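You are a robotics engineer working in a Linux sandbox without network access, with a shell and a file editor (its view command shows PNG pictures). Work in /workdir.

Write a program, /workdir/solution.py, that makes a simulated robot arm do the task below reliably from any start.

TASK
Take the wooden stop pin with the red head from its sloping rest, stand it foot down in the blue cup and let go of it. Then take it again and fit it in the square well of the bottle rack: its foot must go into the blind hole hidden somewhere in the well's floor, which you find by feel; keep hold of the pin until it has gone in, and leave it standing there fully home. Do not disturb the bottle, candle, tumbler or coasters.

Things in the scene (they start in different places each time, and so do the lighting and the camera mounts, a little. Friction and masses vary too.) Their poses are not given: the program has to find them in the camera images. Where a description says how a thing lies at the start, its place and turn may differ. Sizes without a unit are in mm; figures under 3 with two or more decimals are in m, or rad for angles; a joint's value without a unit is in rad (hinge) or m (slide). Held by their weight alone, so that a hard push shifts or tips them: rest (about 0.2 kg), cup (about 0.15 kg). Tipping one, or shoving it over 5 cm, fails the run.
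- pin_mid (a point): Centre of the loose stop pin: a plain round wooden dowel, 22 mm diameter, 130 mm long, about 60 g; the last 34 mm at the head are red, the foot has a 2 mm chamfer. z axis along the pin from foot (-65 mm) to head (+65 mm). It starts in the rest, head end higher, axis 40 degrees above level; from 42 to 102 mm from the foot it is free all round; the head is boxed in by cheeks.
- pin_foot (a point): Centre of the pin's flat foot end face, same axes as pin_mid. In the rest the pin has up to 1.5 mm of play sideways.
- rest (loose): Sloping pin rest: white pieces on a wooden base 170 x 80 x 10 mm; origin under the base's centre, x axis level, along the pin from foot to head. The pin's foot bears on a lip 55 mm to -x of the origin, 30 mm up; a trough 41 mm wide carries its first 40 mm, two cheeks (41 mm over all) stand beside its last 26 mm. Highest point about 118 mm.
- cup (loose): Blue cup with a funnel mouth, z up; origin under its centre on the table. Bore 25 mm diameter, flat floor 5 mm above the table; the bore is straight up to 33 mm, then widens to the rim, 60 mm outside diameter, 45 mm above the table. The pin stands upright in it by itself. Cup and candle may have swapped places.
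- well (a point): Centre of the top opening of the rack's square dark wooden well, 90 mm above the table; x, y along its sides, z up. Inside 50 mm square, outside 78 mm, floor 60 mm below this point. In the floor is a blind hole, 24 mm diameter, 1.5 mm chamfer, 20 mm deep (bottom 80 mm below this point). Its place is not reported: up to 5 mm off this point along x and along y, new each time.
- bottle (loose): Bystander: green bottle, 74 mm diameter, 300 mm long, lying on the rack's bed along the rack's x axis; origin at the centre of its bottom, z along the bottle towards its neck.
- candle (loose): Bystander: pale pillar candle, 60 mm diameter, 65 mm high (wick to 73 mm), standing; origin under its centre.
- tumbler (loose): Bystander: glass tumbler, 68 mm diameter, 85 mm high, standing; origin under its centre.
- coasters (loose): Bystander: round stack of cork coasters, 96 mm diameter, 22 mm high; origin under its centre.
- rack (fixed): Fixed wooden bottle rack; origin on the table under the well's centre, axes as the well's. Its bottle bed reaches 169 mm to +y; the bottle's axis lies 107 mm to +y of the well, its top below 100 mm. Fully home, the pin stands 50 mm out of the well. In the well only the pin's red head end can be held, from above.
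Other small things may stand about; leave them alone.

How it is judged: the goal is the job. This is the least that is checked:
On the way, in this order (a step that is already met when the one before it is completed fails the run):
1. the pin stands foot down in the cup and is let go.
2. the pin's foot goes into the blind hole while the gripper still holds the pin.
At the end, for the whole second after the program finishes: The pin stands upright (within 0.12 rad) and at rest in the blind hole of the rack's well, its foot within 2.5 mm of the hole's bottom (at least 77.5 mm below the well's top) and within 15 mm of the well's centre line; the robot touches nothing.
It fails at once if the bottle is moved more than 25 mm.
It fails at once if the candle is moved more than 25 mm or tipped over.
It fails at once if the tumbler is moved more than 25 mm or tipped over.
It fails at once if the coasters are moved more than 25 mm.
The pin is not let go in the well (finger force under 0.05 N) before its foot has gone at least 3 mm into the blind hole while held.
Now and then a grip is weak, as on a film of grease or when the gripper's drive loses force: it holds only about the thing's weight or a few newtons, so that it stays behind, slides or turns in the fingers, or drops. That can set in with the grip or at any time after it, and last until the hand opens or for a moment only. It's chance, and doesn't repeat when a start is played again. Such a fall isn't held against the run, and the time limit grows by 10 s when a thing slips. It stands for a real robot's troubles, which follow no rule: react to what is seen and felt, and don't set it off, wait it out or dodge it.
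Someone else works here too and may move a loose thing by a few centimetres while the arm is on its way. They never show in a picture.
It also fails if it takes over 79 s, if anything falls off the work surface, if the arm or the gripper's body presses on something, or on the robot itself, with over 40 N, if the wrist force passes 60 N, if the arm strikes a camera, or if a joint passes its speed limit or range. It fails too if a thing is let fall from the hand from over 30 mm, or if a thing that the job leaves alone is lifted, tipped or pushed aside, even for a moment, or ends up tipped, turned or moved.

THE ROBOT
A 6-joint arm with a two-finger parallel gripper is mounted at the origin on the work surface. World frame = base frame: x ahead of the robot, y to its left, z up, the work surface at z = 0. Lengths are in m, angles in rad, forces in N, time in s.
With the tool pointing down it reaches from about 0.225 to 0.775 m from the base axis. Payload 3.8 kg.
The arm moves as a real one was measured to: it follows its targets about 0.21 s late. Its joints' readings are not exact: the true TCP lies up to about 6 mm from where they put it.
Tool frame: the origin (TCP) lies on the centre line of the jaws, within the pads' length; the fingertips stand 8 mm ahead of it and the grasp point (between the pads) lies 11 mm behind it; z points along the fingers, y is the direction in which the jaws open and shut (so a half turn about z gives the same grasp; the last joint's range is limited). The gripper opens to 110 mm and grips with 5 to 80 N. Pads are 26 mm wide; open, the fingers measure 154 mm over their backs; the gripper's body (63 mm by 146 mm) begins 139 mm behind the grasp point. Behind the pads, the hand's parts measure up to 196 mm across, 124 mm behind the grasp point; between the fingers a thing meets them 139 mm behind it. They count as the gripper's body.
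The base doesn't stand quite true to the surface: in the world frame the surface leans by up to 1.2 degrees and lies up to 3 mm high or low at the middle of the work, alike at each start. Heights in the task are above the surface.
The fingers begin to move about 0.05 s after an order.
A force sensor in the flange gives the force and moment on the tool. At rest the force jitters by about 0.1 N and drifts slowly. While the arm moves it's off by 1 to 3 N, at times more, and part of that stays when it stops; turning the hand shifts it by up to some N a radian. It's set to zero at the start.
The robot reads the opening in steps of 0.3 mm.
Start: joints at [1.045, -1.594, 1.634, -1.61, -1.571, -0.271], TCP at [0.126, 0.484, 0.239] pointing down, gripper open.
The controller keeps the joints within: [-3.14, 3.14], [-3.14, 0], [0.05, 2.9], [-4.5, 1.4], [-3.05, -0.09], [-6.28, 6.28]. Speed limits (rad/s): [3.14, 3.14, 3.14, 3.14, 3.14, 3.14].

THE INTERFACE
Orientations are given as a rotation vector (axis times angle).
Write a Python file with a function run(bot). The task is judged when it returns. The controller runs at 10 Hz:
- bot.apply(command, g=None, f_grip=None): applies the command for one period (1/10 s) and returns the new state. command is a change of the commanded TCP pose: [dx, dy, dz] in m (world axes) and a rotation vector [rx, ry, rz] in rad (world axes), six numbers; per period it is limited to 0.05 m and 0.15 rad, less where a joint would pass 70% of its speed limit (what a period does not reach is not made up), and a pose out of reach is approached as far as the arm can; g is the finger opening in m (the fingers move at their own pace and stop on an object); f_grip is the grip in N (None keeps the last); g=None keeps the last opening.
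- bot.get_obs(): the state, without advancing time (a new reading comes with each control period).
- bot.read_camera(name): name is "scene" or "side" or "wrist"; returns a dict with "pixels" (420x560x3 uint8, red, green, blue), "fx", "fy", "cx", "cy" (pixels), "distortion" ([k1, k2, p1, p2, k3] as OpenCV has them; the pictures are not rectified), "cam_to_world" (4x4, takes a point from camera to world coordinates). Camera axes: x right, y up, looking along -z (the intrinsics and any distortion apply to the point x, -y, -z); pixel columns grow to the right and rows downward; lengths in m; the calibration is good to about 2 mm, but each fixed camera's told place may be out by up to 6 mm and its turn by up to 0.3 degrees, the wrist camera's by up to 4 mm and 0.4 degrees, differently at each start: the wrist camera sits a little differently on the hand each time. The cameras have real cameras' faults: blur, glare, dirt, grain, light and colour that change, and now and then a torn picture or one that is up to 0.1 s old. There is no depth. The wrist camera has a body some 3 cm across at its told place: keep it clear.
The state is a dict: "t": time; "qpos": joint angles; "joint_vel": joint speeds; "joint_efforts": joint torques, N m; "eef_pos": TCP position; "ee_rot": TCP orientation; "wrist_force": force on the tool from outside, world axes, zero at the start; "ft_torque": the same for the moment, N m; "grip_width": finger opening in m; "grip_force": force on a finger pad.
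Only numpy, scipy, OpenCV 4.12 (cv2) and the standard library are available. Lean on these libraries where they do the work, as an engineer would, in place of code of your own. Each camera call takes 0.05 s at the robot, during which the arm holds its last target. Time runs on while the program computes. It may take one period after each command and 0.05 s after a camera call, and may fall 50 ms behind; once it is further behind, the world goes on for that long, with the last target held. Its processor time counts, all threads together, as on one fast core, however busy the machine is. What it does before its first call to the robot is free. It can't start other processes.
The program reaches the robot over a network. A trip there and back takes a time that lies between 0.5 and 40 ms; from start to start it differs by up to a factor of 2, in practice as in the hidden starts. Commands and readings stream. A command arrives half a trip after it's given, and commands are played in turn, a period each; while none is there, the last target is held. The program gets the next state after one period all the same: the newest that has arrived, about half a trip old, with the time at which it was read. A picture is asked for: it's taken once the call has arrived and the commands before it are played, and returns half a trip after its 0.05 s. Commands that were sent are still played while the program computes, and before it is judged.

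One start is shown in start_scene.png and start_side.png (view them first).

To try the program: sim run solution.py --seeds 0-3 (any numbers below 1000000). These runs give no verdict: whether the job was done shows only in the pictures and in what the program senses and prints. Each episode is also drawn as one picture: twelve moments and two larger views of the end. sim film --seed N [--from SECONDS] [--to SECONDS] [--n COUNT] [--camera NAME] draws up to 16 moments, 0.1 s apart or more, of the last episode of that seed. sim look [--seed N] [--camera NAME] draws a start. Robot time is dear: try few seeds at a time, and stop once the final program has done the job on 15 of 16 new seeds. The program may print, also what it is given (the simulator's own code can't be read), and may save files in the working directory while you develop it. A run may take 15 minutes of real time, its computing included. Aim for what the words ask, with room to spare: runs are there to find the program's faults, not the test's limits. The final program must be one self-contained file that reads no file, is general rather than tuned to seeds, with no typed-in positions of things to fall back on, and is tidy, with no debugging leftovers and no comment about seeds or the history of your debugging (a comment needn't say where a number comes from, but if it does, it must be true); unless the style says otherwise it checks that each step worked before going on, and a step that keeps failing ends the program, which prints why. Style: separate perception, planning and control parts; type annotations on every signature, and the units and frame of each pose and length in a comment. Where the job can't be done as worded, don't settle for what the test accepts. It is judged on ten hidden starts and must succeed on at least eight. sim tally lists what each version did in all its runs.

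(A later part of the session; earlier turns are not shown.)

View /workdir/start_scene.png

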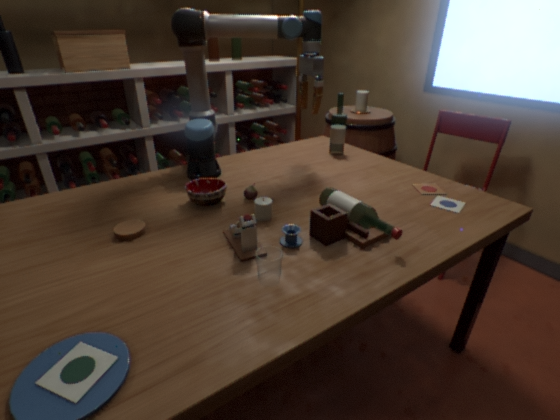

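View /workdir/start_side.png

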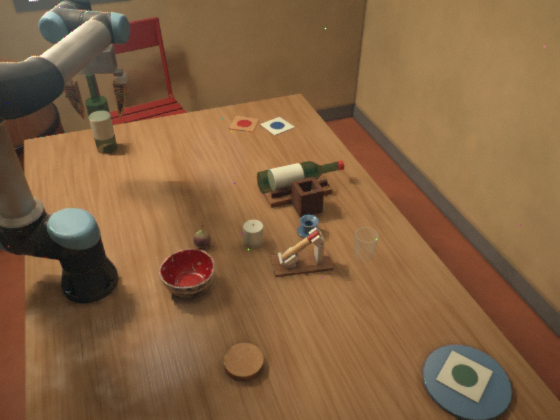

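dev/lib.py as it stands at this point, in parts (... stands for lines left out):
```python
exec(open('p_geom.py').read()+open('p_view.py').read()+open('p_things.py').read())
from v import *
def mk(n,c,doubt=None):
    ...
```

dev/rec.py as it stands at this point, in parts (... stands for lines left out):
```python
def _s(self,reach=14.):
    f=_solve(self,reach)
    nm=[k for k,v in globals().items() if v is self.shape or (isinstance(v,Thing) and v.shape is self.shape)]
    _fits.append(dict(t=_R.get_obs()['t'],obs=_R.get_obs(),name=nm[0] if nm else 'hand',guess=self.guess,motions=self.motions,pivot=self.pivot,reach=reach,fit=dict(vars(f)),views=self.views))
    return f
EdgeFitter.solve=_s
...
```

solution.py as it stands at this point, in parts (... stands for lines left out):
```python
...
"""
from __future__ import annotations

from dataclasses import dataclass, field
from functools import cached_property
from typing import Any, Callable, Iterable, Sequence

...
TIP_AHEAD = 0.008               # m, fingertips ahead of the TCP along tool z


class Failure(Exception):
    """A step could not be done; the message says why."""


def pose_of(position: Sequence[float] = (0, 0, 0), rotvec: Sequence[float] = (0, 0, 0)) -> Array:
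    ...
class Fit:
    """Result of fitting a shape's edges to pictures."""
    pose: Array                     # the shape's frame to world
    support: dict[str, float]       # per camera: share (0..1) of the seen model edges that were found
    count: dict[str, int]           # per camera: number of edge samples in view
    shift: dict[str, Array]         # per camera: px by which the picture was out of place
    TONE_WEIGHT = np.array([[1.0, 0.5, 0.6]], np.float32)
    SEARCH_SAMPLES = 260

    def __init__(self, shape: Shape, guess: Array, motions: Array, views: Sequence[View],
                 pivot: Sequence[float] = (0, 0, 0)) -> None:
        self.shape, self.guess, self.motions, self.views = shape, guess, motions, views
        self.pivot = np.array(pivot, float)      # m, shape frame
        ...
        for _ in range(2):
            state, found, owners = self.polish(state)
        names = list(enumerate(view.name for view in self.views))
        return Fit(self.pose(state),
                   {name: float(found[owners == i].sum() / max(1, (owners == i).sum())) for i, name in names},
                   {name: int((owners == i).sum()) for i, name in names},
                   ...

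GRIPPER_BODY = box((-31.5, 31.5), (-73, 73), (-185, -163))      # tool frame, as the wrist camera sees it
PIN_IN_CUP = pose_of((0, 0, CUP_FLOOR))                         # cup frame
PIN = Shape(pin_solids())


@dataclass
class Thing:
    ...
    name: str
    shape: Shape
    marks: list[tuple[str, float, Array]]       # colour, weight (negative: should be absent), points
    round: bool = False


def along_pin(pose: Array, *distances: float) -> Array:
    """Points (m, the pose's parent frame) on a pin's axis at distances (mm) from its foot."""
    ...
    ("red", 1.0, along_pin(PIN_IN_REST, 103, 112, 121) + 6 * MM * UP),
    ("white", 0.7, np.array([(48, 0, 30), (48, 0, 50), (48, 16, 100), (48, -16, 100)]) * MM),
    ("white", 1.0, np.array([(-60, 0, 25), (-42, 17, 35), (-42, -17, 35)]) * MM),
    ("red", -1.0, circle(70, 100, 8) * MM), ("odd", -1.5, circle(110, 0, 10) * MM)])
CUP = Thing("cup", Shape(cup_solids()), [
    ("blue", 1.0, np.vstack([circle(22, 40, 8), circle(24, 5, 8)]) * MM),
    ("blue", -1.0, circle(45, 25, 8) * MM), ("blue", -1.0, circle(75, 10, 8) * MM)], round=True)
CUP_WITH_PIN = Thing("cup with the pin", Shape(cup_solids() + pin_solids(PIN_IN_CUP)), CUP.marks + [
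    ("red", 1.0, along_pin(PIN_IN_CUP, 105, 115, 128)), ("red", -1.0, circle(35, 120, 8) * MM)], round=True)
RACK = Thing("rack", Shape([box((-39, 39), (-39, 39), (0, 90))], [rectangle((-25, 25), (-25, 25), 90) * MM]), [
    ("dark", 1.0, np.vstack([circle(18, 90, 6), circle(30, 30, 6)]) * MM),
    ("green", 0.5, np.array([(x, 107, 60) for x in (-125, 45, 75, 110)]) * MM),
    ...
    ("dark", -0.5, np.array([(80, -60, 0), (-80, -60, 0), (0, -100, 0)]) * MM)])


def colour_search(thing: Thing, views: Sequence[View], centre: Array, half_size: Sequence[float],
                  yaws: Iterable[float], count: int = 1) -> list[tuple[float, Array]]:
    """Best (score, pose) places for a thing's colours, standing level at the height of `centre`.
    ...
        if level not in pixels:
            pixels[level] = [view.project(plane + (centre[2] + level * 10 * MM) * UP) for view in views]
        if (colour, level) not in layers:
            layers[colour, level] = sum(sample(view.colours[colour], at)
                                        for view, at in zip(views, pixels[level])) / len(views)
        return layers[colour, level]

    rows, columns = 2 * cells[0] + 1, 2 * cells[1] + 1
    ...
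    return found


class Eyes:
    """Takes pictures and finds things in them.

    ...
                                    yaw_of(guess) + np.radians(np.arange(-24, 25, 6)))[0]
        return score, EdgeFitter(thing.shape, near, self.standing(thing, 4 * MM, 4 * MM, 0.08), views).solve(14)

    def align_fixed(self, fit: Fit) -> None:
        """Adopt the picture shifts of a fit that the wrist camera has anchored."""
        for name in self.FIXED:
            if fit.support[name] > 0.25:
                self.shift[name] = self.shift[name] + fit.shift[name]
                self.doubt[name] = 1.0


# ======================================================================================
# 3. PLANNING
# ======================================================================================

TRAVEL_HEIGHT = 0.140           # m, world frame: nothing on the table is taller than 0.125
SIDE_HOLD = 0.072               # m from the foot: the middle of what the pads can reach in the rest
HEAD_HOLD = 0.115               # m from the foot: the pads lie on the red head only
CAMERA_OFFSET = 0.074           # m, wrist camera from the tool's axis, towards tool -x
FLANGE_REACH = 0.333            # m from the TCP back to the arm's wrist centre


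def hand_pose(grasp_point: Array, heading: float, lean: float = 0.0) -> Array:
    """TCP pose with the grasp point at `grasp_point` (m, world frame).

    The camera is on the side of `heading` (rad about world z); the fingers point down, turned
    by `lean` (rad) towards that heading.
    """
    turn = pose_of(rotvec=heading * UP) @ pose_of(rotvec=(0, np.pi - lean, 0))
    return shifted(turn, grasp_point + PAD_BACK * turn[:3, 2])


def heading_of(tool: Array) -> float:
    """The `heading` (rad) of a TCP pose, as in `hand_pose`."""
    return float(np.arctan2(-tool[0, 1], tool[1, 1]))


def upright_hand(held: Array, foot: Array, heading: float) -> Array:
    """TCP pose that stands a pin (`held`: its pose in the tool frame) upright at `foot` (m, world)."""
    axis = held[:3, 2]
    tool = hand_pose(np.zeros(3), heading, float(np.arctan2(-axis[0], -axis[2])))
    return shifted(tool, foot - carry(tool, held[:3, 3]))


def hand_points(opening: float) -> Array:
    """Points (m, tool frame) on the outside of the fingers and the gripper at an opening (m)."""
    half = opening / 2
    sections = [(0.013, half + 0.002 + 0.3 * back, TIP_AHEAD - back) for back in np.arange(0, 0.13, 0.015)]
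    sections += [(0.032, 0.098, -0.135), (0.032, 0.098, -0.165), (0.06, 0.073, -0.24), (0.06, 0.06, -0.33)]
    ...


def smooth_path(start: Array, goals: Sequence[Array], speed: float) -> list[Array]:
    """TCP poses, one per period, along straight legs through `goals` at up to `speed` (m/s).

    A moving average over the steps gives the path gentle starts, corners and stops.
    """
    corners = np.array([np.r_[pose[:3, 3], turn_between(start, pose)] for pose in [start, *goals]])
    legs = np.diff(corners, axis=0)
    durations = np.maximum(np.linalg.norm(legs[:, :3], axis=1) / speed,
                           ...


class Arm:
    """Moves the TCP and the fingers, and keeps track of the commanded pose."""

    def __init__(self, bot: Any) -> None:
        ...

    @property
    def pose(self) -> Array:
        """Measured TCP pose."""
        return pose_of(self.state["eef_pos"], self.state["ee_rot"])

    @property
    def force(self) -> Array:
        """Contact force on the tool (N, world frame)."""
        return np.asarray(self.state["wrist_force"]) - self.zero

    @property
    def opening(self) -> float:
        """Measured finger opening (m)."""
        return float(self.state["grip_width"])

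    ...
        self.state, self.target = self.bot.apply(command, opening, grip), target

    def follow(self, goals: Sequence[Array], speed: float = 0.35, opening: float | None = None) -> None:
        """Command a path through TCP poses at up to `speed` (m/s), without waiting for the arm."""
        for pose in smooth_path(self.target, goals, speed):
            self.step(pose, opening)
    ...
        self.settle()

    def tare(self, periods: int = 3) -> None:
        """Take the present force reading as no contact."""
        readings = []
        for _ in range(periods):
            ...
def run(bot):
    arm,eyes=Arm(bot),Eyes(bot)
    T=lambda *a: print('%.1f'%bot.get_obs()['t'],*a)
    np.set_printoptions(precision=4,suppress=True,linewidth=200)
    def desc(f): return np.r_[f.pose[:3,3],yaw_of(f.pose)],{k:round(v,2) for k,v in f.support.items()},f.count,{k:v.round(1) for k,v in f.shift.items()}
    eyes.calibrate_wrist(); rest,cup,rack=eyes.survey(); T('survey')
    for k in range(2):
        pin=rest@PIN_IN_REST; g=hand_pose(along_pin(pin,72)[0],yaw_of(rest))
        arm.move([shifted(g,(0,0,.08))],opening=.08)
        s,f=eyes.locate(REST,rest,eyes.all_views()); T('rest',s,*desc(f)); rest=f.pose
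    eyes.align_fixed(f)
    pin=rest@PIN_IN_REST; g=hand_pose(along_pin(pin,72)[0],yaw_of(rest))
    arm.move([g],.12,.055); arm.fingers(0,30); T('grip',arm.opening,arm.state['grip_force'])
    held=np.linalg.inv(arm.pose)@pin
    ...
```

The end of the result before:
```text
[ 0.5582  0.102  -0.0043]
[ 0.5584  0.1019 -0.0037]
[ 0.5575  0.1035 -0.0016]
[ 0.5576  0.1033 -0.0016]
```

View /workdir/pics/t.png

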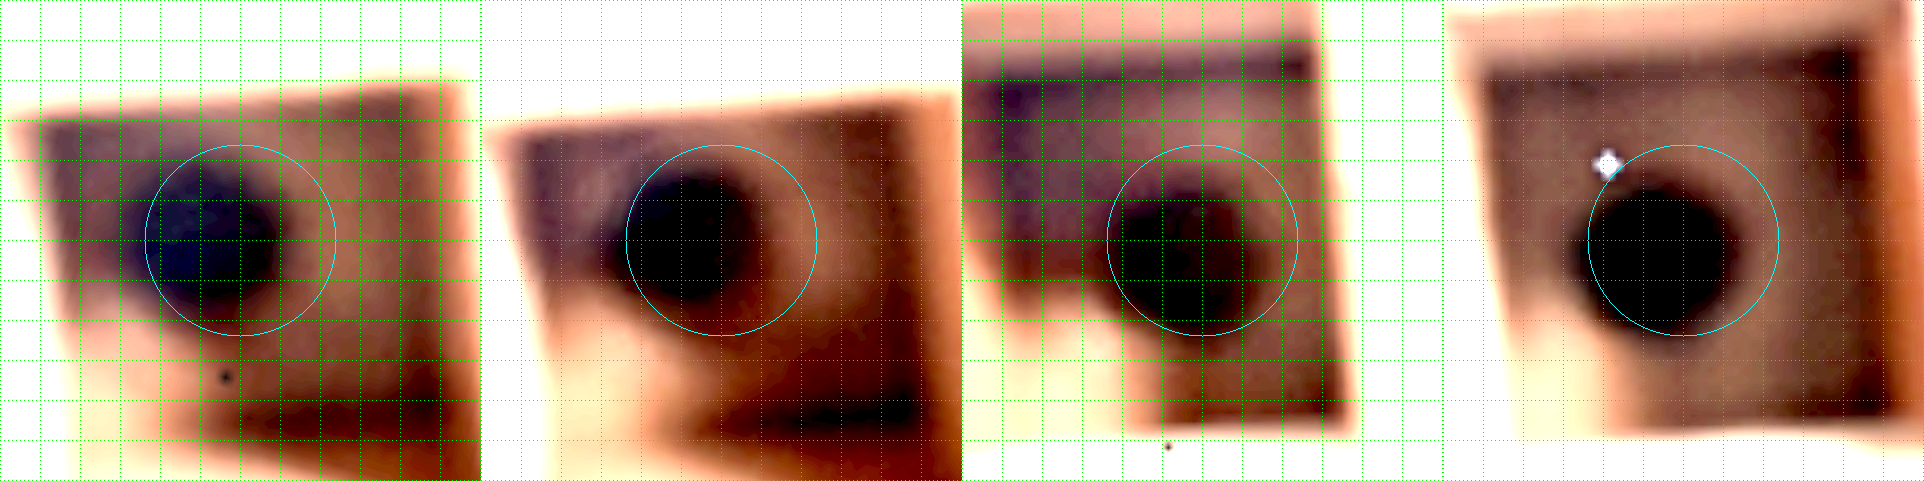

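```bash
cd /workdir/dev; python3 - <<'EOF'
s=open('p_things.py').read()
s=s.replace('''PIN = Shape(pin_solids())
''','''PIN = Shape(pin_solids())
PIN_TOP = Shape([cone((11, 11), (80, 96)), cone((11, 11), (96, 130))])      # what shows of a pin in the well
''')
s=s.replace('''            layers[colour, level] = sum(sample(view.colours[colour], at)
                                        for view, at in zip(views, pixels[level])) / len(views)
''','''            seen = list(zip(views, pixels[level]))
            layers[colour, level] = (sum(sample(view.colours[colour], at) for view, at in seen)
                                     / np.maximum(sum(sample(view.clear, at) for view, at in seen), min(2, len(seen))))
''')
a=s.index('class Eyes:')
s=s[:a]+'''def pin_poses(feet: Array, axes: Array) -> list[Array]:
    """Pin poses from foot places (m, world frame) and unit axes; their y axes are level."""
    return [pose_of(foot, np.arctan2(axis[1], axis[0]) * UP) @ pose_of(rotvec=(0, angle_between(axis, UP), 0))
            for foot, axis in zip(feet, axes)]


def head_redness(view: View, feet: Array, axes: Array) -> Array:
    """For pins given by foot (m, world frame) and unit axis: how red the head is in a view, 0..1."""
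    places = view.project(feet[:, None] + np.array([0.104, 0.113, 0.122])[:, None] * axes[:, None])
    return sample(view.colours["red"], places).mean(1)


def rate_pins(views: Sequence[View], feet: Array, axes: Array) -> Array:
    """How well pins, given by foot (m, world frame) and unit axis, match the views; higher is better."""
    total = np.zeros(len(feet))
    for view in views:
        middles = feet[:, None] + np.array([0.006, 0.022, 0.038, 0.054, 0.070, 0.086, 0.145])[:, None] * axes[:, None]
        sideways = np.cross(axes, middles[:, 3] - view.pose[:3, 3])
        sideways *= PIN_RADIUS / (np.linalg.norm(sideways, axis=1, keepdims=True) + 1e-9)
        centres = view.project(middles)
        radius = view.project(middles[:, :-1] + sideways[:, None]) - centres[:, :-1]
        margin = 1.5 * radius / (np.linalg.norm(radius, axis=2, keepdims=True) + 1e-9)
        outline = 0.0
        for side in (1, -1):
            inner, outer = (centres[:, :-1] + side * (radius + sign * margin) for sign in (-1, 1))
            ratio = (sample(view.smooth, inner) + 1) / (sample(view.smooth, outer) + 1)
            step = np.linalg.norm(cv2.transform(np.log(ratio), OPPONENT) * EdgeFitter.TONE_WEIGHT, axis=2)
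            outline += (step / (step + 0.1) * sample(view.clear, outer)).mean(1) / 2
        stray = sample(view.colours["red"], centres[:, [0, 3, 4, 6]]).mean(1)
        total += (2 if view.name == "wrist" else 1) * (head_redness(view, feet, axes) - stray + 2 * outline)
    return total


def red_spots(views: Sequence[View], centre: Array, half_size: Sequence[float], count: int) -> list[Array]:
    """Places (m, world frame) of small red things within `half_size` (m, x and y) of `centre` (m)."""
    cell = 5 * MM
    xs, ys = (np.arange(centre[i] - half_size[i], centre[i] + half_size[i], cell) for i in (0, 1))
    plane = np.dstack([*np.meshgrid(xs, ys, indexing="ij"), np.zeros((len(xs), len(ys)))])
    heights = np.arange(0.010, 0.160, 0.010)
    layers = []
    for height in heights:
        seen = [(view, view.project(plane + height * UP)) for view in views]
        spots = [sample(view.colours["red"], at) for view, at in seen]
        spots = [np.sqrt(np.maximum(spot - 2 * cv2.blur(spot, (19, 19)), 0)) for spot in spots]
        layers.append(cv2.blur(sum(spots), (3, 3)))
    best, level = np.max(layers, 0), np.argmax(layers, 0)
    found = []
    for _ in range(count):
        i, j = np.unravel_index(best.argmax(), best.shape)
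        found.append(np.array([xs[i], ys[j], heights[level[i, j]]]))
        cv2.circle(best, (int(j), int(i)), 6, -1.0, -1)
    return found


'''+s[a:]
a=s.index('    def align_fixed')
s=s[:a]+'''    def align_fixed(self, fit: Fit) -> None:
        """Adopt the picture shifts of a fit that the wrist camera has anchored."""
        for name in self.FIXED:
            if fit.support[name] > 0.3:
                self.shift[name] = self.shift[name] + fit.shift[name]
                self.doubt[name] = 1.0

    @staticmethod
    def redness(view: View, pin: Array) -> float:
        """How red (0..1) the head of a pin with the given pose is in a view."""
        return float(head_redness(view, pin[None, :3, 3], pin[None, :3, 2])[0])

    def pin_in_hand(self, held: Array, tool: Array, views: Sequence[View]) -> Array | None:
        """The pin's pose (tool frame), which was `held` and may have slid or turned; None if not seen."""
        pivot = carry(np.linalg.inv(held), (0, 0, -PAD_BACK))
        slides, turns = (grid.ravel() for grid in np.meshgrid(np.arange(-0.06, 0.0301, 0.0025), np.arange(-0.9, 0.91, 0.05)))
        axes = np.column_stack([np.sin(turns), 0 * turns, np.cos(turns)])
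        feet = carry(tool @ held, pivot * (0, 0, 1) + (slides - pivot[2])[:, None] * axes)
        best = np.argmax(rate_pins(views, feet, axes @ (tool @ held)[:3, :3].T) - 15 * np.abs(slides) - np.abs(turns))
        guess = tool @ held @ pose_of((0, 0, pivot[2]), (0, turns[best], 0)) @ pose_of((0, 0, slides[best] - pivot[2]))
        fit = EdgeFitter(PIN, guess, motions(2 * MM, 0.3 * MM, 3 * MM, 0, 0.04, 0), views, (0, 0, pivot[2])).solve(10)
        return np.linalg.inv(tool) @ fit.pose if self.redness(views[0], fit.pose) > 0.3 else None

    def pin_slide(self, held: Array, tool: Array) -> float:
        """How far (m) the pin, last seen at `held` (tool frame), has slid towards its head."""
        view, pin = self.wrist_view(), tool @ held
        fit = EdgeFitter(PIN_TOP, pin, motions(0.5 * MM, 0.5 * MM, 10 * MM, 0, 0, 0), [view]).solve(24)
        return float((fit.pose[:3, 3] - pin[:3, 3]) @ pin[:3, 2])

    def loose_pin(self, views: Sequence[View], centre: Array, half_size: Sequence[float]) -> Fit:
        """The pin, lying anyhow with its head within `half_size` (m, x and y) of `centre` (m, world)."""
        bearings, slopes = (grid.ravel() for grid in np.meshgrid(np.radians(np.arange(0, 360, 5)),
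                                                                 np.radians(np.arange(-40, 91, 5))))
        axes = np.column_stack([np.cos(slopes) * np.cos(bearings), np.cos(slopes) * np.sin(bearings), np.sin(slopes)])
        rated = []
        for head in red_spots(views, centre, half_size, 5 if max(half_size) > 0.1 else 1):
            feet = head - (PIN_LENGTH - PIN_RED / 2) * axes
            above = feet[:, 2] > -0.008
            score = rate_pins(views, feet[above], axes[above])
            rated.append((score.max(), pin_poses(feet[above][[score.argmax()]], axes[above][[score.argmax()]])[0]))
        guess = max(rated, key=lambda pair: pair[0])[1]
        return EdgeFitter(PIN, guess, motions(*[4 * MM] * 3, 0.08, 0.08, 0), views, (0, 0, 0.11)).solve(14)

'''
open('p_things.py','w').write(s)

s=open('p_geom.py').read()
s=s.replace('''class Failure(Exception):
    """A step could not be done; the message says why."""
''','''class Setback(Exception):
    """A step went wrong and has to be done again; the message says why."""
''').replace("from dataclasses import dataclass, field\n","from collections import Counter\nfrom dataclasses import dataclass, field\n")
open('p_geom.py','w').write(s)
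EOF
cat > p_plan.py <<'EOF'

# ======================================================================================
# 3. PLANNING
# ======================================================================================

Block = tuple[Array, Array, Array]      # a pose, and the low and high corner (m) of a box in it

PERIOD = 0.1                    # s
TURN_SPEED = 1.1                # rad/s
TRAVEL_HEIGHT = 0.140           # m, world frame: nothing in the work area is taller than 0.125
SIDE_HOLD = 0.072               # m from the foot: the middle of what the pads can reach in the rest
HEAD_HOLD = 0.115               # m from the foot: the pads lie on the red head only
CAMERA_OFFSET = 0.074           # m, wrist camera from the tool's axis, towards tool -x
WRIST_BACK = 0.333              # m from the TCP back to the centre of the arm's wrist
CATCH_RADIUS = 3.5 * MM         # m; the chamfers meet up to 4.5 mm off the hole's centre


def hand_pose(grasp_point: Array, heading: float, lean: float = 0.0) -> Array:
    """TCP pose with the grasp point at `grasp_point` (m, world frame) and the jaws level.

    The camera is on the side of `heading` (rad about world z); the fingers point down, turned
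    by `lean` (rad) towards that heading.
    """
    turn = pose_of(rotvec=heading * UP) @ pose_of(rotvec=(0, np.pi - lean, 0))
    return shifted(turn, grasp_point + PAD_BACK * turn[:3, 2])


def hand_coordinates(tool: Array) -> Array:
    """The inverse of `hand_pose`: grasp point (m, world frame), heading and lean (rad) in one row."""
    heading = np.arctan2(-tool[0, 1], tool[1, 1])
    lean = np.arctan2(tool[:2, 2] @ (np.cos(heading), np.sin(heading)), -tool[2, 2])
    return np.r_[carry(tool, (0, 0, -PAD_BACK)), heading, lean]


def smooth_path(start: Array, goals: Sequence[Array], speed: float) -> list[Array]:
    """TCP poses, one per period, along straight legs through `goals` at up to `speed` (m/s).

    Headings are not wrapped on the way, so the last joint never winds up.  A moving average
    gives the path gentle starts, corners and stops.
    """
    corners = np.array([hand_coordinates(pose) for pose in [start, *goals]])
    legs = np.diff(corners, axis=0)
    durations = np.maximum(np.linalg.norm(legs[:, :3], axis=1) / speed,
                           np.linalg.norm(legs[:, 3:], axis=1) / TURN_SPEED) + 1e-6
    arrivals = np.r_[0, np.cumsum(durations)]
    window = 1 if arrivals[-1] < PERIOD else 4 if speed > 0.2 else 2
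    times = np.arange(2 - window, np.ceil(arrivals[-1] / PERIOD) + window) * PERIOD
    rows = np.column_stack([np.convolve(np.interp(times, arrivals, column), np.ones(window) / window, "valid")
                            for column in corners.T])
    return [hand_pose(row[:3], row[3], row[4]) for row in rows]


def at_height(tool: Array, height: float) -> Array:
    """The TCP pose raised, if need be, to at least `height` (m, world frame)."""
    return shifted(tool, max(0.0, height - tool[2, 3]) * UP)


def upright_hand(held: Array, foot: Array, heading: float) -> Array:
    """TCP pose that stands a pin (`held`: its pose in the tool frame) upright at `foot` (m, world)."""
    axis = held[:3, 2]
    tool = hand_pose(np.zeros(3), heading, float(np.arctan2(-axis[0], -axis[2])))
    return shifted(tool, foot - carry(tool, held[:3, 3]))


def pinched(pin: Array, tool: Array) -> Array:
    """The pose (tool frame) that a pin (world frame) takes when the jaws close on it and centre it."""
    foot, axis = carry(np.linalg.inv(tool), pin[:3, 3]), pin[:3, 2] @ tool[:3, :3]
    return pose_of((foot[0], 0, foot[2]), (0, np.arctan2(axis[0], axis[2]), 0))


def hand_points(opening: float) -> Array:
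    """Points (m, tool frame) on the outside of the fingers, gripper and wrist at an opening (m)."""
    sections = [(0.013, opening / 2 + 0.002 + 0.3 * back, TIP_AHEAD - back) for back in np.arange(0, 0.13, 0.015)]
    sections += [(0.032, 0.098, -0.135), (0.032, 0.098, -0.165), (0.06, 0.073, -0.24), (0.06, 0.06, -0.33)]
    return np.array([(sx * x, sy * y, z) for x, y, z in sections for sx in (-1, 1) for sy in (-1, -0.6, 0, 0.6, 1)])


def clearance(tool: Array, opening: float, blocks: Sequence[Block]) -> float:
    """Least distance (m) from blocks of the hand at a TCP pose and an opening (m); negative inside."""
    points = carry(tool, hand_points(opening))
    gaps = []
    for pose, low, high in blocks:
        local = carry(np.linalg.inv(pose), points)
        outside = np.maximum(low - local, local - high)
        gaps.append((np.linalg.norm(np.maximum(outside, 0), axis=1) + np.minimum(outside.max(1), 0)).min())
    return float(min(gaps))


def tall_things(rest: Array, rack: Array) -> list[Block]:
    """Blocks around the rest's two ends, the well and the bottle, from the rest's and rack's poses."""
    return [(pose, np.array(low) * MM, np.array(high) * MM) for pose, low, high in (
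        (rest, (15, -21, 0), (60, 21, 120)), (rest, (-70, -21, 0), (-10, 21, 60)),
        (rack, (-39, -39, 0), (39, 39, 90)), (rack, (-160, 65, 0), (180, 150, 100)))]


def strain(tool: Array) -> float:
    """How far (m) a TCP pose puts the wrist outside the ring in which the arm works with ease."""
    radius = norm((tool[:3, 3] - WRIST_BACK * tool[:3, 2])[:2])
    return max(0.0, 0.32 - radius, radius - 0.74)


def best_heading(held: Array, foot: Array, heading: float, blocks: Sequence[Block]) -> float:
    """Heading (rad), near the given one, from which the hand best stands the pin at `foot` (m, world)."""
    def cost(candidate: float) -> float:
        tool = upright_hand(held, foot, candidate)
        crowding = max(0.0, 0.03 - clearance(tool, 0.05, blocks))
        return 40 * strain(tool) + 150 * crowding + 0.3 * abs(candidate - heading)

    return float(min(np.arctan2(foot[1], foot[0]) + np.radians(np.arange(-100, 101, 10)), key=cost))


def loose_grasp(pin: Array, blocks: Sequence[Block]) -> Array:
    """TCP pose from which to take a pin that lies or leans anyhow, so that it can be stood up."""
    axis = pin[:3, 2]
    slope, bearing = float(np.arcsin(axis[2])), float(np.arctan2(axis[1], axis[0]))
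    if slope > np.radians(55):
        facing = bearing if abs(bearing) < np.pi / 2 else bearing - np.sign(bearing) * np.pi
        lean = float(np.arctan2(-axis[:2] @ (np.cos(facing), np.sin(facing)), axis[2]))
        return hand_pose(carry(pin, HEAD_HOLD * UP), facing, lean)
    options = []
    for hold in (0.065, 0.075, 0.085, 0.095, 0.105, 0.115):
        for back_lean in np.radians([0, 10, 20, 30, 40]):
            tool = hand_pose(carry(pin, hold * UP), bearing, -back_lean)
            tool = shifted(tool, max(0.0, -carry(tool, hand_points(0.04))[:, 2].min()) / np.cos(back_lean) * -tool[:3, 2])
            # The angle between pin and hand becomes the hand's lean at the cup; that needs height.
            sag = max(0.0, np.pi / 2 - slope - back_lean - np.radians(55) - 4 * (hold - 0.065))
            crowding = max(0.0, 0.01 - clearance(tool, 0.04, blocks))
            options.append((5 * sag + 0.5 * back_lean + 5 * abs(hold - 0.075) + 150 * crowding + 10 * strain(tool), tool))
    return min(options, key=lambda pair: pair[0])[1]


def probe_pattern(count: int) -> list[Array]:
    """Places (m, rack frame) to try for the hole, each the likeliest one after the earlier ones missed."""
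    cell = 0.5 * MM
    x, y = np.meshgrid(*[np.arange(-32, 33) * cell] * 2)
    belief = cv2.GaussianBlur((np.maximum(np.abs(x), np.abs(y)) <= 5 * MM).astype(float), (0, 0), 2 * MM / cell)
    catch = (np.hypot(x, y) <= CATCH_RADIUS).astype(float)[24:41, 24:41]
    places = []
    for _ in range(count):
        reachable = np.maximum(np.abs(x), np.abs(y)) <= 10 * MM
        best = np.unravel_index((cv2.filter2D(belief, -1, catch) * reachable).argmax(), x.shape)
        places.append(np.array([x[best], y[best], 0.0]))
        belief[np.hypot(x - x[best], y - y[best]) <= CATCH_RADIUS] *= 0.02
    return places


PROBES = probe_pattern(18)

EOF
cat > p_ctl.py <<'EOF'

# ======================================================================================
# 4. CONTROL
# ======================================================================================

GRIP = 35.0                     # N
HOLDING = (0.014, 0.026)        # m, openings at which the fingers are on the pin


class Arm:
    """Moves the TCP and the fingers, and keeps track of the commanded pose."""

    TOUCH = 2.5                 # N, upward force that means contact
    BUMP = 15.0                 # N, force that ends a move in free space
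    PRESS_LEAD = 1.0 * MM       # m of target below the TCP in contact; the arm yields about 1 mm per 10 N
    GIVE = 0.11 * MM            # m per N and period that the target follows a sideways force

    def __init__(self, bot: Any) -> None:
        self.bot = bot
        self.state = bot.get_obs()
        self.target = self.pose             # commanded TCP pose
        self.zero = np.zeros(3)             # N, world frame: force reading that means no contact
        self.carrying = False               # True: losing the pin raises a Setback

    @property
    def pose(self) -> Array:
        """Measured TCP pose."""
        return pose_of(self.state["eef_pos"], self.state["ee_rot"])

    @property
    def force(self) -> Array:
        """Contact force on the tool (N, world frame)."""
        return np.asarray(self.state["wrist_force"]) - self.zero

    @property
    def opening(self) -> float:
        """Measured finger opening (m)."""
        return float(self.state["grip_width"])

    def step(self, target: Array | None = None, opening: float | None = None) -> None:
        """Command a TCP pose and an opening (m) for one period; None keeps the last."""
        target = self.target if target is None else target
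        command = np.r_[target[:3, 3] - self.target[:3, 3], turn_between(self.target, target)]
        self.state, self.target = self.bot.apply(command, opening, GRIP), target
        if self.carrying and self.opening < HOLDING[0]:
            self.carrying = False
            raise Setback("the pin slipped out of the fingers")

    def follow(self, goals: Sequence[Array], speed: float = 0.35, opening: float | None = None) -> None:
        """Command a path through TCP poses at up to `speed` (m/s), without waiting for the arm."""
        limit = max(self.BUMP, norm(self.force) + 8)
        for pose in smooth_path(self.target, goals, speed):
            self.step(pose, opening)
            if norm(self.force) > limit:
                self.step(self.pose)
                raise Setback("the hand or the pin bumped into something")

    def settle(self, within: float = 0.5 * MM) -> None:
        """Wait until the TCP is `within` (m) of its target; if it stops short, it was held back."""
        for _ in range(10):
            if norm(self.pose[:3, 3] - self.target[:3, 3]) + 0.25 * norm(turn_between(self.pose, self.target)) < within:
                return
            self.step()
        if norm(self.force) < 5:
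            self.target = self.pose         # the controller cut a command short

    def move(self, goals: Sequence[Array], speed: float = 0.35, opening: float | None = None) -> None:
        """Go through TCP poses in free space at up to `speed` (m/s) and come to rest at the last."""
        for path in (goals, goals[-1:]):
            self.follow(path, speed, opening)
            self.settle()
            if norm(self.pose[:3, 3] - goals[-1][:3, 3]) < 2 * MM:
                return
        raise Setback("the arm did not reach its target")

    def tare(self) -> None:
        """Take the present force reading as no contact."""
        readings = [self.state["wrist_force"]]
        for _ in range(2):
            self.step()
            readings.append(self.state["wrist_force"])
        self.zero = np.mean(readings, 0)

    def fingers(self, opening: float) -> None:
        """Move the fingers to an opening (m), or onto a thing, and wait until they stand still."""
        self.step(None, opening)
        for _ in range(12):
            before = self.opening
            self.step()
            if abs(self.opening - before) < 0.5 * MM:
                return

    def press(self, lowest: float, speed: float) -> bool:
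        """Lower the TCP at `speed` (m/s) towards the height `lowest` (m, world frame).

        In contact it presses lightly and gives way to sideways forces, so that a funnel or a
        chamfer can lead it.  True if it came to bear on something, False if it got down freely.
        """
        bearing: list[float] = []           # m, TCP heights since the contact began
        for _ in range(int((self.pose[2, 3] - lowest) / (speed * PERIOD)) + 60):
            force, height = self.force, self.pose[2, 3]
            goal = max(self.target[2, 3] - speed * PERIOD, lowest)
            if force[2] > self.TOUCH:
                bearing.append(height)
                goal = max(goal, height - self.PRESS_LEAD)
                if len(bearing) > 4 and bearing[-4] - height < 0.25 * MM:
                    return True
            else:
                bearing = []
                if height < lowest + 1 * MM:
                    return False
            push = norm(force[:2])
            aside = force[:2] / max(push, 1e-6) * min(self.GIVE * push, 0.8 * MM) * (push > 1.2 or bool(bearing))
            self.step(shifted(self.target, (*aside, goal - self.target[2, 3])))
        return True

EOF
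cat > p_job.py <<'EOF'

# ======================================================================================
# 5. THE JOB
# ======================================================================================

Step = Callable[[], Any]        # does its part and returns the next step, or None at the end


class Job:
    """The steps of the job.  Each checks its result; after a setback the pin's place decides what is next."""

    TRIES = 4                   # setbacks of one step after which the program gives up
    MAX_STEPS = 24

    def __init__(self, bot: Any) -> None:
        self.arm, self.eyes = Arm(bot), Eyes(bot)
        self.eyes.calibrate_wrist()
        self.rest, self.cup, self.rack = self.eyes.survey()     # poses
        self.pin = self.rest @ PIN_IN_REST      # pose of the pin when it was last seen out of the hand
        self.held = np.eye(4)                   # pose of the pin in the tool frame while it is carried
        self.stood_in_cup = False
        self.probes = list(PROBES)              # m, rack frame: places still to try for the hole

    def say(self, text: str) -> None:
        """Print a line with the robot's time."""
        print(f"{self.arm.state['t']:5.1f} s  {text}")

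    def run(self) -> None:
        """Do the steps until the pin is home or one of them keeps failing."""
        step: Step | None = self.take_from_rest
        setbacks: Counter[str] = Counter()
        for _ in range(self.MAX_STEPS):
            try:
                step = step()
            except Setback as setback:
                self.say(f"{step.__name__}: {setback}")
                setbacks[step.__name__] += 1
                if setbacks[step.__name__] == self.TRIES:
                    self.say(f"giving up: {step.__name__} failed {self.TRIES} times, last because {setback}")
                    return
                step = self.stand_in_cup if self.arm.carrying else self.find_pin
            if step is None:
                return
        self.say("giving up: the pin keeps getting away")

    # ---- helpers ---------------------------------------------------------------------

    @property
    def heading(self) -> float:
        """The hand's present heading (rad, as in `hand_pose`)."""
        return float(hand_coordinates(self.arm.target)[3])

    def foot_height(self) -> float:
        """Height (m, world frame) of the carried pin's foot."""
        return float(carry(self.arm.pose, self.held[:3, 3])[2])

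    def lower_foot(self, height: float, speed: float) -> bool:
        """`Arm.press` until the carried pin's foot is at `height` (m, world frame)."""
        return self.arm.press(self.arm.pose[2, 3] - self.foot_height() + height, speed)

    def rise(self) -> None:
        """Go straight up, if need be, until the fingers or the carried pin clear everything."""
        lowest = self.foot_height() if self.arm.carrying else self.arm.pose[2, 3] - 0.02
        if lowest < TRAVEL_HEIGHT - 0.01:
            self.arm.follow([shifted(self.arm.target, (TRAVEL_HEIGHT - lowest) * UP)], 0.18)

    def look_at(self, thing: Thing, guess: Array, views: Sequence[View], spread: float = 0.06) -> Fit:
        """Find a thing within `spread` (m) of its last pose, and make sure that it is really seen."""
        score, fit = self.eyes.locate(thing, guess, views, spread)
        LOG(self,thing.name,round(score,2),fit)
        if max(fit.support.values()) < 0.25:
            raise Setback(f"the {thing.name} is not where it was")
        return fit

    def check_hand(self, views: Sequence[View]) -> None:
        """Measure anew how the pin sits in the hand."""
        held = self.eyes.pin_in_hand(self.held, self.arm.pose, views)
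        LOG(self,'held',self.held[:3,3],self.held[:3,2],None if held is None else (held[:3,3],held[:3,2]))
        if held is None:
            self.arm.carrying = HOLDING[0] < self.arm.opening and self.arm.state["grip_force"] > 0.5 * GRIP
            if not self.arm.carrying:
                raise Setback("the pin is no longer in the hand")
        else:
            self.held = held

    def slid(self) -> float:
        """How far (m) the pin has slid up in the fingers; `held` is corrected if it has."""
        slide = self.eyes.pin_slide(self.held, self.arm.pose)
        LOG(self,'slide',round(slide,4))
        if abs(slide) < 4 * MM:
            return 0.0
        self.held = self.held @ pose_of(slide * UP)
        return slide

    def close_on_pin(self) -> None:
        """Close the fingers on the pin at `self.pin` and check that it is what they hold."""
        self.arm.fingers(0.0)
        if not HOLDING[0] < self.arm.opening < HOLDING[1]:
            raise Setback(f"the fingers closed to {self.arm.opening / MM:.0f} mm, not on the pin")
        self.held, self.arm.carrying = pinched(self.pin, self.arm.pose), True

    def let_go(self) -> None:
        """Take the load off the standing pin, open the fingers and lift them clear of it."""
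        self.pin = self.arm.pose @ self.held
        self.arm.step(self.arm.pose)
        self.arm.step()
        self.arm.carrying = False
        self.arm.fingers(0.055)
        self.arm.follow([at_height(self.arm.target, self.pin[2, 3] + PIN_LENGTH + 0.03)], 0.18)

    def reach_for(self, thing: Thing, pose: Array, plan: Callable[[Array], Array], hover: float) -> Array:
        """Bring the open fingers to the TCP pose `plan(pose)`, looking at the thing on the way.

        Looks from `hover` (m) above until the thing stays put, and once more before closing.
        Returns the thing's pose.
        """
        for _ in range(4):
            self.arm.move([shifted(plan(pose), hover * UP)], opening=0.08)
            fit = self.look_at(thing, pose, self.eyes.all_views())
            moved, pose = norm((fit.pose - pose)[:2, 3]), fit.pose
            if self.eyes.redness(fit.views[0], pose @ thing.pin) < 0.3:
                raise Setback(f"the pin is not in the {thing.name}")
            if moved > 0.015:
                continue
            self.eyes.align_fixed(fit)
            self.arm.tare()
            self.arm.move([shifted(plan(pose), (hover - 0.015) * UP), plan(pose)], 0.1, 0.06)
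            last = self.look_at(thing, pose, self.eyes.all_views()).pose
            if norm((last - pose)[:2, 3]) < 0.006:
                return pose
            pose = last
            self.arm.follow([shifted(self.arm.target, hover * UP)], 0.18)
        raise Setback(f"the {thing.name} does not stay put")

    # ---- steps -----------------------------------------------------------------------

    def take_from_rest(self) -> Step:
        """Grip the pin from above, between the rest's trough and cheeks."""
        def grasp(rest: Array) -> Array:
            return hand_pose(carry(rest @ PIN_IN_REST, SIDE_HOLD * UP), yaw_of(rest))

        self.rest = self.reach_for(REST, self.rest, grasp, 0.08)
        self.pin = self.rest @ PIN_IN_REST
        self.close_on_pin()
        self.say("took the pin from the rest")
        return self.stand_in_cup

    def stand_in_cup(self) -> Step:
        """Turn the carried pin upright, lower it to the cup's floor and let go of it."""
        self.rise()
        for _ in range(4):
            heading = best_heading(self.held, carry(self.cup, CUP_FLOOR * UP), self.heading,
                                   tall_things(self.rest, self.rack))
            self.arm.move([upright_hand(self.held, carry(self.cup, TRAVEL_HEIGHT * UP), heading)], 0.3)
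            views = self.eyes.all_views()
            self.check_hand(views)
            self.cup = self.look_at(CUP, self.cup, views).pose
            pin = self.arm.pose @ self.held
            if angle_between(pin[:3, 2], UP) < 0.1 and norm((pin - self.cup)[:2, 3]) < 0.015:
                break
        else:
            raise Setback("the pin does not stay upright over the cup")
        self.arm.move([upright_hand(self.held, carry(self.cup, height * UP), heading)
                       for height in (TRAVEL_HEIGHT - 0.02, CUP_RIM + 0.014)], 0.12)
        views = self.eyes.all_views()
        self.check_hand(views)
        cup = self.look_at(CUP, self.cup, views).pose
        if norm((cup - self.cup)[:2, 3]) > 0.006:
            self.cup = cup
            raise Setback("the cup has been moved")
        self.arm.move([upright_hand(self.held, carry(self.cup, (CUP_RIM + 0.010) * UP), heading)], 0.1)
        self.arm.tare()
        if not self.lower_foot(self.cup[2, 3] + CUP_FLOOR + 0.009, 0.02):
            self.lower_foot(self.cup[2, 3] + CUP_FLOOR - 0.009, 0.012)
        LOG(self,'cupfloor',self.foot_height()-self.cup[2,3],(self.arm.pose@self.held-self.cup)[:2,3],self.arm.force)
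        self.slid()
        if self.foot_height() > self.cup[2, 3] + (CUP_FLOOR + CUP_BORE_TOP) / 2:
            raise Setback("the pin did not go into the cup's bore")
        self.let_go()
        return self.take_from_cup

    def take_from_cup(self) -> Step:
        """See that the pin stands in the cup by itself, then grip its head from above."""
        heading = self.heading

        def grasp(cup: Array) -> Array:
            return hand_pose(carry(cup @ PIN_IN_CUP, HEAD_HOLD * UP), heading)

        self.cup = self.reach_for(CUP_WITH_PIN, self.cup, grasp, 0.06)
        self.stood_in_cup = True
        self.say("the pin stands in the cup")
        self.pin = self.cup @ PIN_IN_CUP
        self.close_on_pin()
        return self.fit_in_well

    def enter_well(self) -> None:
        """Measure the well and the carried pin, and lower the pin to just above the well's floor."""
        self.rise()
        heading = self.heading
        to_camera = CAMERA_OFFSET * np.array([np.cos(heading), np.sin(heading), 0.0])
        for _ in range(3):
            self.arm.move([upright_hand(self.held, carry(self.rack, TRAVEL_HEIGHT * UP) - to_camera, heading)], 0.3)
            views = self.eyes.all_views()
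            self.check_hand(views)
            rack = self.look_at(RACK, self.rack, views, 0.03).pose
            moved, self.rack = norm((rack - self.rack)[:2, 3]), rack
            if moved < 0.010:
                break
        if carry(self.held, PIN_LENGTH * UP)[2] > -0.012 or angle_between(self.held[:3, 2], -UP) > 0.2:
            raise Setback("the pin has slipped in the fingers")
        self.arm.move([self.over_floor(self.probes[0], height) for height in (TRAVEL_HEIGHT, WELL_TOP + 0.008)], 0.15)
        self.arm.tare()
        if self.lower_foot(self.rack[2, 3] + WELL_TOP - 0.006, 0.025):
            raise Setback("the pin came down on the well's rim")
        self.arm.move([self.over_floor(self.probes[0], WELL_FLOOR + 0.008)], 0.08)
        self.arm.tare()

    def over_floor(self, place: Array, height: float) -> Array:
        """TCP pose with the carried pin's foot over `place` (m, rack frame) at `height` (m, rack frame)."""
        return upright_hand(self.held, carry(self.rack, place + height * UP), self.heading)

    def fit_in_well(self) -> Step:
        """Feel for the hole by pressing the foot on the floor here and there, and push it home."""
        self.enter_well()
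        floor = self.rack[2, 3] + WELL_FLOOR    # m, world frame; by sight until it has been felt
        while True:
            bears = self.lower_foot(floor - HOLE_DEPTH - 0.007, 0.01)
            LOG(self,'probe',self.probes[0]*1000,bears,round((self.foot_height()-floor)*1000,2),self.arm.force,carry(np.linalg.inv(self.rack),(self.arm.pose@self.held)[:3,3])*1000)
            if not bears or self.foot_height() < floor - 0.4 * HOLE_DEPTH:
                if self.slid() and self.foot_height() > floor - 0.5 * HOLE_DEPTH:
                    raise Setback("the pin slid up in the fingers")
                break
            floor = self.foot_height()
            self.probes = self.probes[1:] + self.probes[:1]
            if np.array_equal(self.probes[0], PROBES[0]):
                raise Setback("the hole was not found")
            lifted = shifted(self.arm.pose, 2.0 * MM * UP)
            self.arm.step(lifted)
            self.arm.step()
            self.arm.step(self.over_floor(self.probes[0], floor - self.rack[2, 3] + 2.0 * MM))
            self.arm.step()
        self.say(f"the pin went {(floor - self.foot_height()) / MM:.0f} mm into the hole")
        self.let_go()
        return self.check_home

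    def check_home(self) -> Step | None:
        """See that the pin stands upright and fully home."""
        self.arm.settle()
        self.eyes.pin_slide(np.linalg.inv(self.arm.pose)@self.pin,self.arm.pose)
        self.say("done")
        return None

    def find_pin(self) -> Step | None:
        """Look for the pin after it got away."""
        self.arm.fingers(0.055)
        self.rise()
        self.arm.move([hand_pose(np.r_[self.arm.target[:2, 3], 0.22], self.heading)], opening=0.1)
        fit = self.eyes.loose_pin(self.eyes.all_views(), Eyes.WORK_CENTRE, Eyes.WORK_HALF_SIZE)
        LOG(self,'loose',fit.pose[:3,2],fit)
        return None


def run(bot: Any) -> None:
    """Do the job with the robot `bot`."""
    Job(bot).run()
EOF
python3 - <<'EOF'
s=open('p_things.py').read()
s=s.replace("    round: bool = False\n","    round: bool = False\n    pin: Array | None = None                    # pose of the pin in it (its own frame)\n")
s=s.replace('''("odd", -1.5, circle(110, 0, 10) * MM)])''','''("odd", -1.5, circle(110, 0, 10) * MM)], pin=PIN_IN_REST)''')
s=s.replace('''circle(35, 120, 8) * MM)], round=True)''','''circle(35, 120, 8) * MM)],
    round=True, pin=PIN_IN_CUP)''')
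open('p_things.py','w').write(s)
s=open('p_view.py').read()
s=s.replace("    support: dict[str, float] ","    views: Sequence[View]\n    support: dict[str, float] ")
s=s.replace("return Fit(self.pose(state),","return Fit(self.pose(state), self.views,")
open('p_view.py','w').write(s)
s=open('rec.py').read()
s=s.replace("fit=dict(vars(f))","fit=dict(vars(f),views=None)")
s+='''
np.set_printoptions(precision=4,suppress=True,linewidth=200)
def LOG(j,*a):
    out=[]
    for x in a:
        if isinstance(x,Fit): out+=[np.r_[x.pose[:3,3],yaw_of(x.pose)],' '.join('%s %.2f/%d'%(k[:2],v,x.count[k]) for k,v in x.support.items()),np.round(np.concatenate(list(x.shift.values())[1:]),1) if len(x.shift)>1 else '']
        else: out.append(x)
    print('   %.1f'%j.arm.state['t'],*out)
'''
open('rec.py','w').write(s)
EOF
cat > build.sh <<'EOF'
cd /workdir/dev; cat p_geom.py p_view.py p_things.py p_plan.py p_ctl.py p_job.py > full.py; grep -v '^ *LOG(' full.py > ../solution.py; cat full.py rec.py > trial.py
EOF
sh build.sh; python3 -c "
from full import *
print((np.array(PROBES)[:,:2]*1000).tolist())"; cd ..; sim run dev/trial.py --seeds 0-3
```

```text
[[0.0, 0.0], [-3.0, -3.5], [3.0, 3.5], [-4.0, 3.5], [4.0, -3.5], [-7.0, -2.0], [7.0, 2.0], [0.5, -7.5], [-0.5, 7.5], [-5.5, -7.0], [5.5, 7.0], [-6.500000000000001, 4.500000000000001], [6.500000000000001, -4.500000000000001], [-0.5, -2.0], [-3.0, 6.500000000000001], [4.0, -7.0], [2.5, 1.5], [-6.500000000000001, 1.0]]
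seed 0: ran (39.05 s, 0.68 s of it while the program computed)
  peaks (forces smoothed over 0.04 s; joint_speed as a share of its limit): {'wrist_N': 11.25, 'joint_speed': 0.55}
  printed:
       4.1 rest 1.83 [ 0.5789 -0.2893 -0.0016 -0.5873] wr 0.38/713 sc 0.50/353 si 0.68/394 [-2.9 -4.5  0.   0. ]
       6.1 rest 1.78 [ 0.5792 -0.2893  0.0028 -0.5905] wr 0.35/633 sc 0.54/353 si 0.67/393 [ 0.   1.  -0.2  1. ]
      6.8 s  took the pin from the rest
       9.3 held [0.0551 0.     0.0353] [-0.766  -0.     -0.6428] (array([0.0429, 0.0002, 0.0452]), array([-0.6324, -0.    , -0.7746]))
       9.3 cup 0.39 [ 0.5121 -0.0648 -0.0014  0.    ] wr 0.56/55 sc 0.67/114 si 0.86/105 [ 1.7  1.2 -0.2 -0. ]
       10.6 held [0.0429 0.0002 0.0452] [-0.6324 -0.     -0.7746] (array([0.0456, 0.0002, 0.0376]), array([-0.6791, -0.    , -0.734 ]))
       10.6 cup 0.32 [ 0.512  -0.0626 -0.0041  0.    ] wr 0.52/62 sc 0.69/114 si 0.88/105 [ 1.2  0.5  0.1 -0.2]
       12.3 held [0.0456 0.0002 0.0376] [-0.6791 -0.     -0.734 ] (array([0.0572, 0.0001, 0.0338]), array([-0.7655, -0.    , -0.6434]))
       12.3 cup 0.33 [ 0.5115 -0.0645 -0.0039  0.    ] wr 0.51/39 sc 0.67/114 si 0.80/105 [ 1.7  0.6  0.1 -0.6]
       17.4 cupfloor 0.004519062580019864 [ 0.0007 -0.0006] [-0.7125  0.0505  8.6532]
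       17.4 slide 0.0004
       20.4 cup with the pin 1.13 [ 0.5107 -0.0597 -0.0008  0.    ] wr 0.55/239 sc 0.75/165 si 0.80/156 [ 1.2  1.9 -0.   0.4]
       22.0 cup with the pin 1.07 [ 0.5109 -0.0599  0.0014  0.    ] wr 0.54/235 sc 0.75/166 si 0.77/156 [ 0.1  0.4 -0.   0.5]
     22.0 s  the pin stands in the cup
       25.7 held [-0.     0.     0.104] [ 0.  0. -1.] (array([ 0.0018, -0.    ,  0.1059]), array([ 0.0091, -0.    , -1.    ]))
       25.7 rack 1.55 [ 0.6528  0.2773 -0.0025 -0.2876] wr 0.46/172 sc 0.76/157 si 0.81/157 [ 2.   0.5  0.7 -0.4]
       31.6 probe [0. 0. 0.] True -4.71 [-0.9243 -0.3148  9.8218] [ 0.3634  0.2145 25.2857]
       32.8 probe [-3.  -3.5  0. ] True 0.15 [-0.6914  0.0236  9.7143] [-2.6742 -3.2953 25.4389]
       36.0 probe [3.  3.5 0. ] True -19.92 [-1.5077  0.1067  9.9207] [3.1033 3.7398 5.5215]
       36.0 slide 0.0005
     36.0 s  the pin went 20 mm into the hole
     37.6 s  done
    rec 153732
seed 1: ran (34.39 s, 0.47 s of it while the program computed)
  peaks (forces smoothed over 0.04 s; joint_speed as a share of its limit): {'wrist_N': 12.63, 'joint_speed': 0.56}
  printed:
       4.2 rest 1.57 [ 0.5573 -0.3058  0.0031 -0.0685] wr 0.47/711 sc 0.52/343 si 0.61/384 [-2.9  0.8  2.   2.3]
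       6.2 rest 1.36 [ 0.5574 -0.3059  0.0034 -0.0678] wr 0.42/661 sc 0.56/343 si 0.60/384 [-0.3  0.1 -0.  -0.1]
      6.9 s  took the pin from the rest
       9.4 held [0.0552 0.     0.0353] [-0.766  -0.     -0.6428] (array([0.0562, 0.0003, 0.0348]), array([-0.7673,  0.    , -0.6412]))
       9.4 cup 0.42 [ 0.5671 -0.0262 -0.0011  0.    ] wr 0.66/41 sc 0.64/115 si 0.84/106 [ 1.5  0.4  0.4 -0.8]
       11.0 held [0.0562 0.0003 0.0348] [-0.7673  0.     -0.6412] (array([0.0567, 0.0003, 0.0351]), array([-0.7683,  0.    , -0.6401]))
       11.0 cup 0.33 [ 0.5679 -0.0262 -0.0003  0.    ] wr 0.51/44 sc 0.64/115 si 0.81/106 [ 1.4  0.6  0.2 -0.6]
       15.8 cupfloor 0.003654959711755665 [ 0.0003 -0.    ] [0.1336 0.3572 7.9401]
       15.8 slide -0.0003
       18.8 cup with the pin 1.24 [ 0.5664 -0.0254  0.0019  0.    ] wr 0.58/237 sc 0.73/165 si 0.77/157 [ 1.2  0.4  0.  -0.3]
       20.4 cup with the pin 0.95 [ 0.5664 -0.0256  0.001   0.    ] wr 0.61/238 sc 0.73/165 si 0.71/157 [ 0.1 -0.2 -0.2 -0.3]
     20.4 s  the pin stands in the cup
       23.6 held [0.    0.    0.104] [-0. -0. -1.] (array([0.0013, 0.    , 0.1006]), array([-0.0105, -0.    , -0.9999]))
       23.6 rack 1.57 [ 0.6308  0.244  -0.0044  0.3292] wr 0.53/172 sc 0.58/157 si 0.80/157 [ 1.1 -0.4  0.1 -0.8]
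       24.6 held [0.0013 0.     0.1006] [-0.0105 -0.     -0.9999] (array([0.001 , 0.0002, 0.1013]), array([-0.0067, -0.    , -1.    ]))
       24.6 rack 1.62 [ 0.631   0.2437 -0.005   0.3283] wr 0.49/172 sc 0.58/157 si 0.80/157 [ 1.1 -0.5 -0.1 -0.9]
       31.4 probe [0. 0. 0.] True -14.32 [-1.129  -0.878   9.5825] [-0.4605 -0.5077 15.6751]
       31.4 slide -0.0007
     31.4 s  the pin went 14 mm into the hole
     33.0 s  done
    rec 152859
seed 2: ran (17.12 s, 0.87 s of it while the program computed)
  peaks (forces smoothed over 0.04 s; joint_speed as a share of its limit): {'wrist_N': 1.37, 'joint_speed': 0.31}
  printed:
       4.1 rest 1.9 [ 0.5842 -0.255   0.0039 -0.0531] wr 0.45/712 sc 0.63/345 si 0.65/385 [-0.6 -0.4  3.4 -1.7]
       6.1 rest 1.62 [ 0.5935 -0.2418  0.0004 -0.3727] wr 0.18/519 sc 0.59/336 si 0.47/385 [-0.  -2.5 -0.2  1.9]
       8.1 rest 2.19 [ 0.5838 -0.2546  0.0034 -0.0489] wr 0.43/689 sc 0.61/344 si 0.66/385 [-0.2 -0.1  0.3 -0.1]
       9.6 rest 2.02 [ 0.5842 -0.2551  0.0037 -0.0514] wr 0.46/712 sc 0.61/345 si 0.65/385 [ 0.  -0.1 -0.  -0.1]
       11.5 rest 1.62 [ 0.593  -0.2423  0.0029 -0.3722] wr 0.18/518 sc 0.57/325 si 0.41/369 [ 0.4 -1.5 -0.1  0.3]
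       13.6 rest 2.21 [ 0.5839 -0.2547  0.0037 -0.0501] wr 0.43/690 sc 0.61/344 si 0.65/385 [-0.1  0.2  0.3 -0.1]
     13.6 s  take_from_rest: the rest does not stay put
       15.4 loose [ 0.7132 -0.0233  0.7006] [ 0.5348 -0.2531  0.0275 -0.0875] wr 0.58/148 sc 0.61/73 si 0.77/74 [ 0.2  1.3  0.3 -0.9]
    rec 149795
seed 3: ran (40.64 s, 0.78 s of it while the program computed)
  peaks (forces smoothed over 0.04 s; joint_speed as a share of its limit): {'wrist_N': 15.39, 'joint_speed': 0.34}; upsets: ['cup was moved 25 mm at 12.3 s']
  printed:
       4.0 rest 1.96 [ 0.5662 -0.2516  0.0053 -0.087 ] wr 0.45/712 sc 0.63/342 si 0.64/384 [-1.4  1.2  1.5  2.4]
       5.9 rest 1.62 [ 0.5733 -0.2408  0.003  -0.3412] wr 0.19/528 sc 0.63/294 si 0.46/384 [-0.2 -2.  -0.3  0.4]
       8.0 rest 2.04 [ 0.5664 -0.2514  0.0059 -0.0842] wr 0.46/697 sc 0.64/343 si 0.66/384 [-0.1  0.1  0.1  0.3]
       10.0 rest 1.64 [ 0.5663 -0.2518  0.004  -0.0863] wr 0.38/646 sc 0.65/342 si 0.63/384 [ 0.  -0.6  0.2 -0.6]
     10.7 s  took the pin from the rest
       13.9 held [0.0552 0.     0.0353] [-0.7661 -0.     -0.6428] (array([ 0.0582, -0.0004,  0.0405]), array([-0.7701, -0.    , -0.6379]))
       13.9 cup 0.28 [0.6624 0.0976 0.     0.    ] wr 0.56/63 sc 0.80/115 si 0.87/109 [ 0.7 -0.2  0.7 -0.8]
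       15.5 held [ 0.0582 -0.0004  0.0405] [-0.7701 -0.     -0.6379] (array([ 0.0857, -0.0004,  0.0627]), array([-0.76  , -0.    , -0.6499]))
       15.5 cup 0.31 [ 0.6618  0.1039 -0.0003  0.    ] wr 0.43/45 sc 0.80/115 si 0.86/109 [-0.6  0.4  1.5  0.2]
       17.1 held [ 0.0857 -0.0004  0.0627] [-0.76   -0.     -0.6499] (array([ 0.1282, -0.0003,  0.0987]), array([-0.7587, -0.    , -0.6514]))
       17.1 cup 0.26 [0.6631 0.0997 0.0003 0.    ] wr 0.39/32 sc 0.76/115 si 0.87/109 [ 0.1 -0.1  0.8 -0.4]
       22.7 cupfloor -0.0035252130127263206 [-0.0002 -0.    ] [-0.3446  0.2472  0.7387]
       22.7 slide -0.0015
       25.1 cup with the pin 1.28 [ 0.6627  0.0967 -0.0002  0.    ] wr 0.65/241 sc 0.74/165 si 0.86/160 [ 1.  -0.2  0.7 -1. ]
       26.8 cup with the pin 1.11 [ 0.6628  0.0964 -0.003   0.    ] wr 0.65/239 sc 0.74/165 si 0.83/160 [ 0.1 -0.8 -0.1 -0.8]
     26.8 s  the pin stands in the cup
       29.6 held [-0.     0.     0.104] [ 0.  0. -1.] (array([ 0.0011, -0.0001,  0.1037]), array([-0.0116,  0.    , -0.9999]))
       29.6 rack 1.55 [ 0.5588  0.1041 -0.0037  0.0729] wr 0.53/172 sc 0.77/157 si 0.84/157 [-0.  -0.6  0.1 -0.6]
       34.4 probe [0. 0. 0.] True 5.64 [-0.9384 -0.1149 11.1639] [ 0.579  -0.1655 35.6374]
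       37.6 probe [-3.  -3.5  0. ] True -19.73 [-1.0717  0.4941 13.1454] [-2.3389 -3.2796 15.9058]
       37.6 slide -0.0042
     37.6 s  the pin went 24 mm into the hole
     39.2 s  done
    rec 133276
seed 0 drawn, picture: /workdir/pics/film_31_0.png
seed 1 drawn, picture: /workdir/pics/film_31_1.png
seed 2 drawn, picture: /workdir/pics/film_31_2.png
seed 3 drawn, picture: /workdir/pics/film_31_3.png
4 run
```

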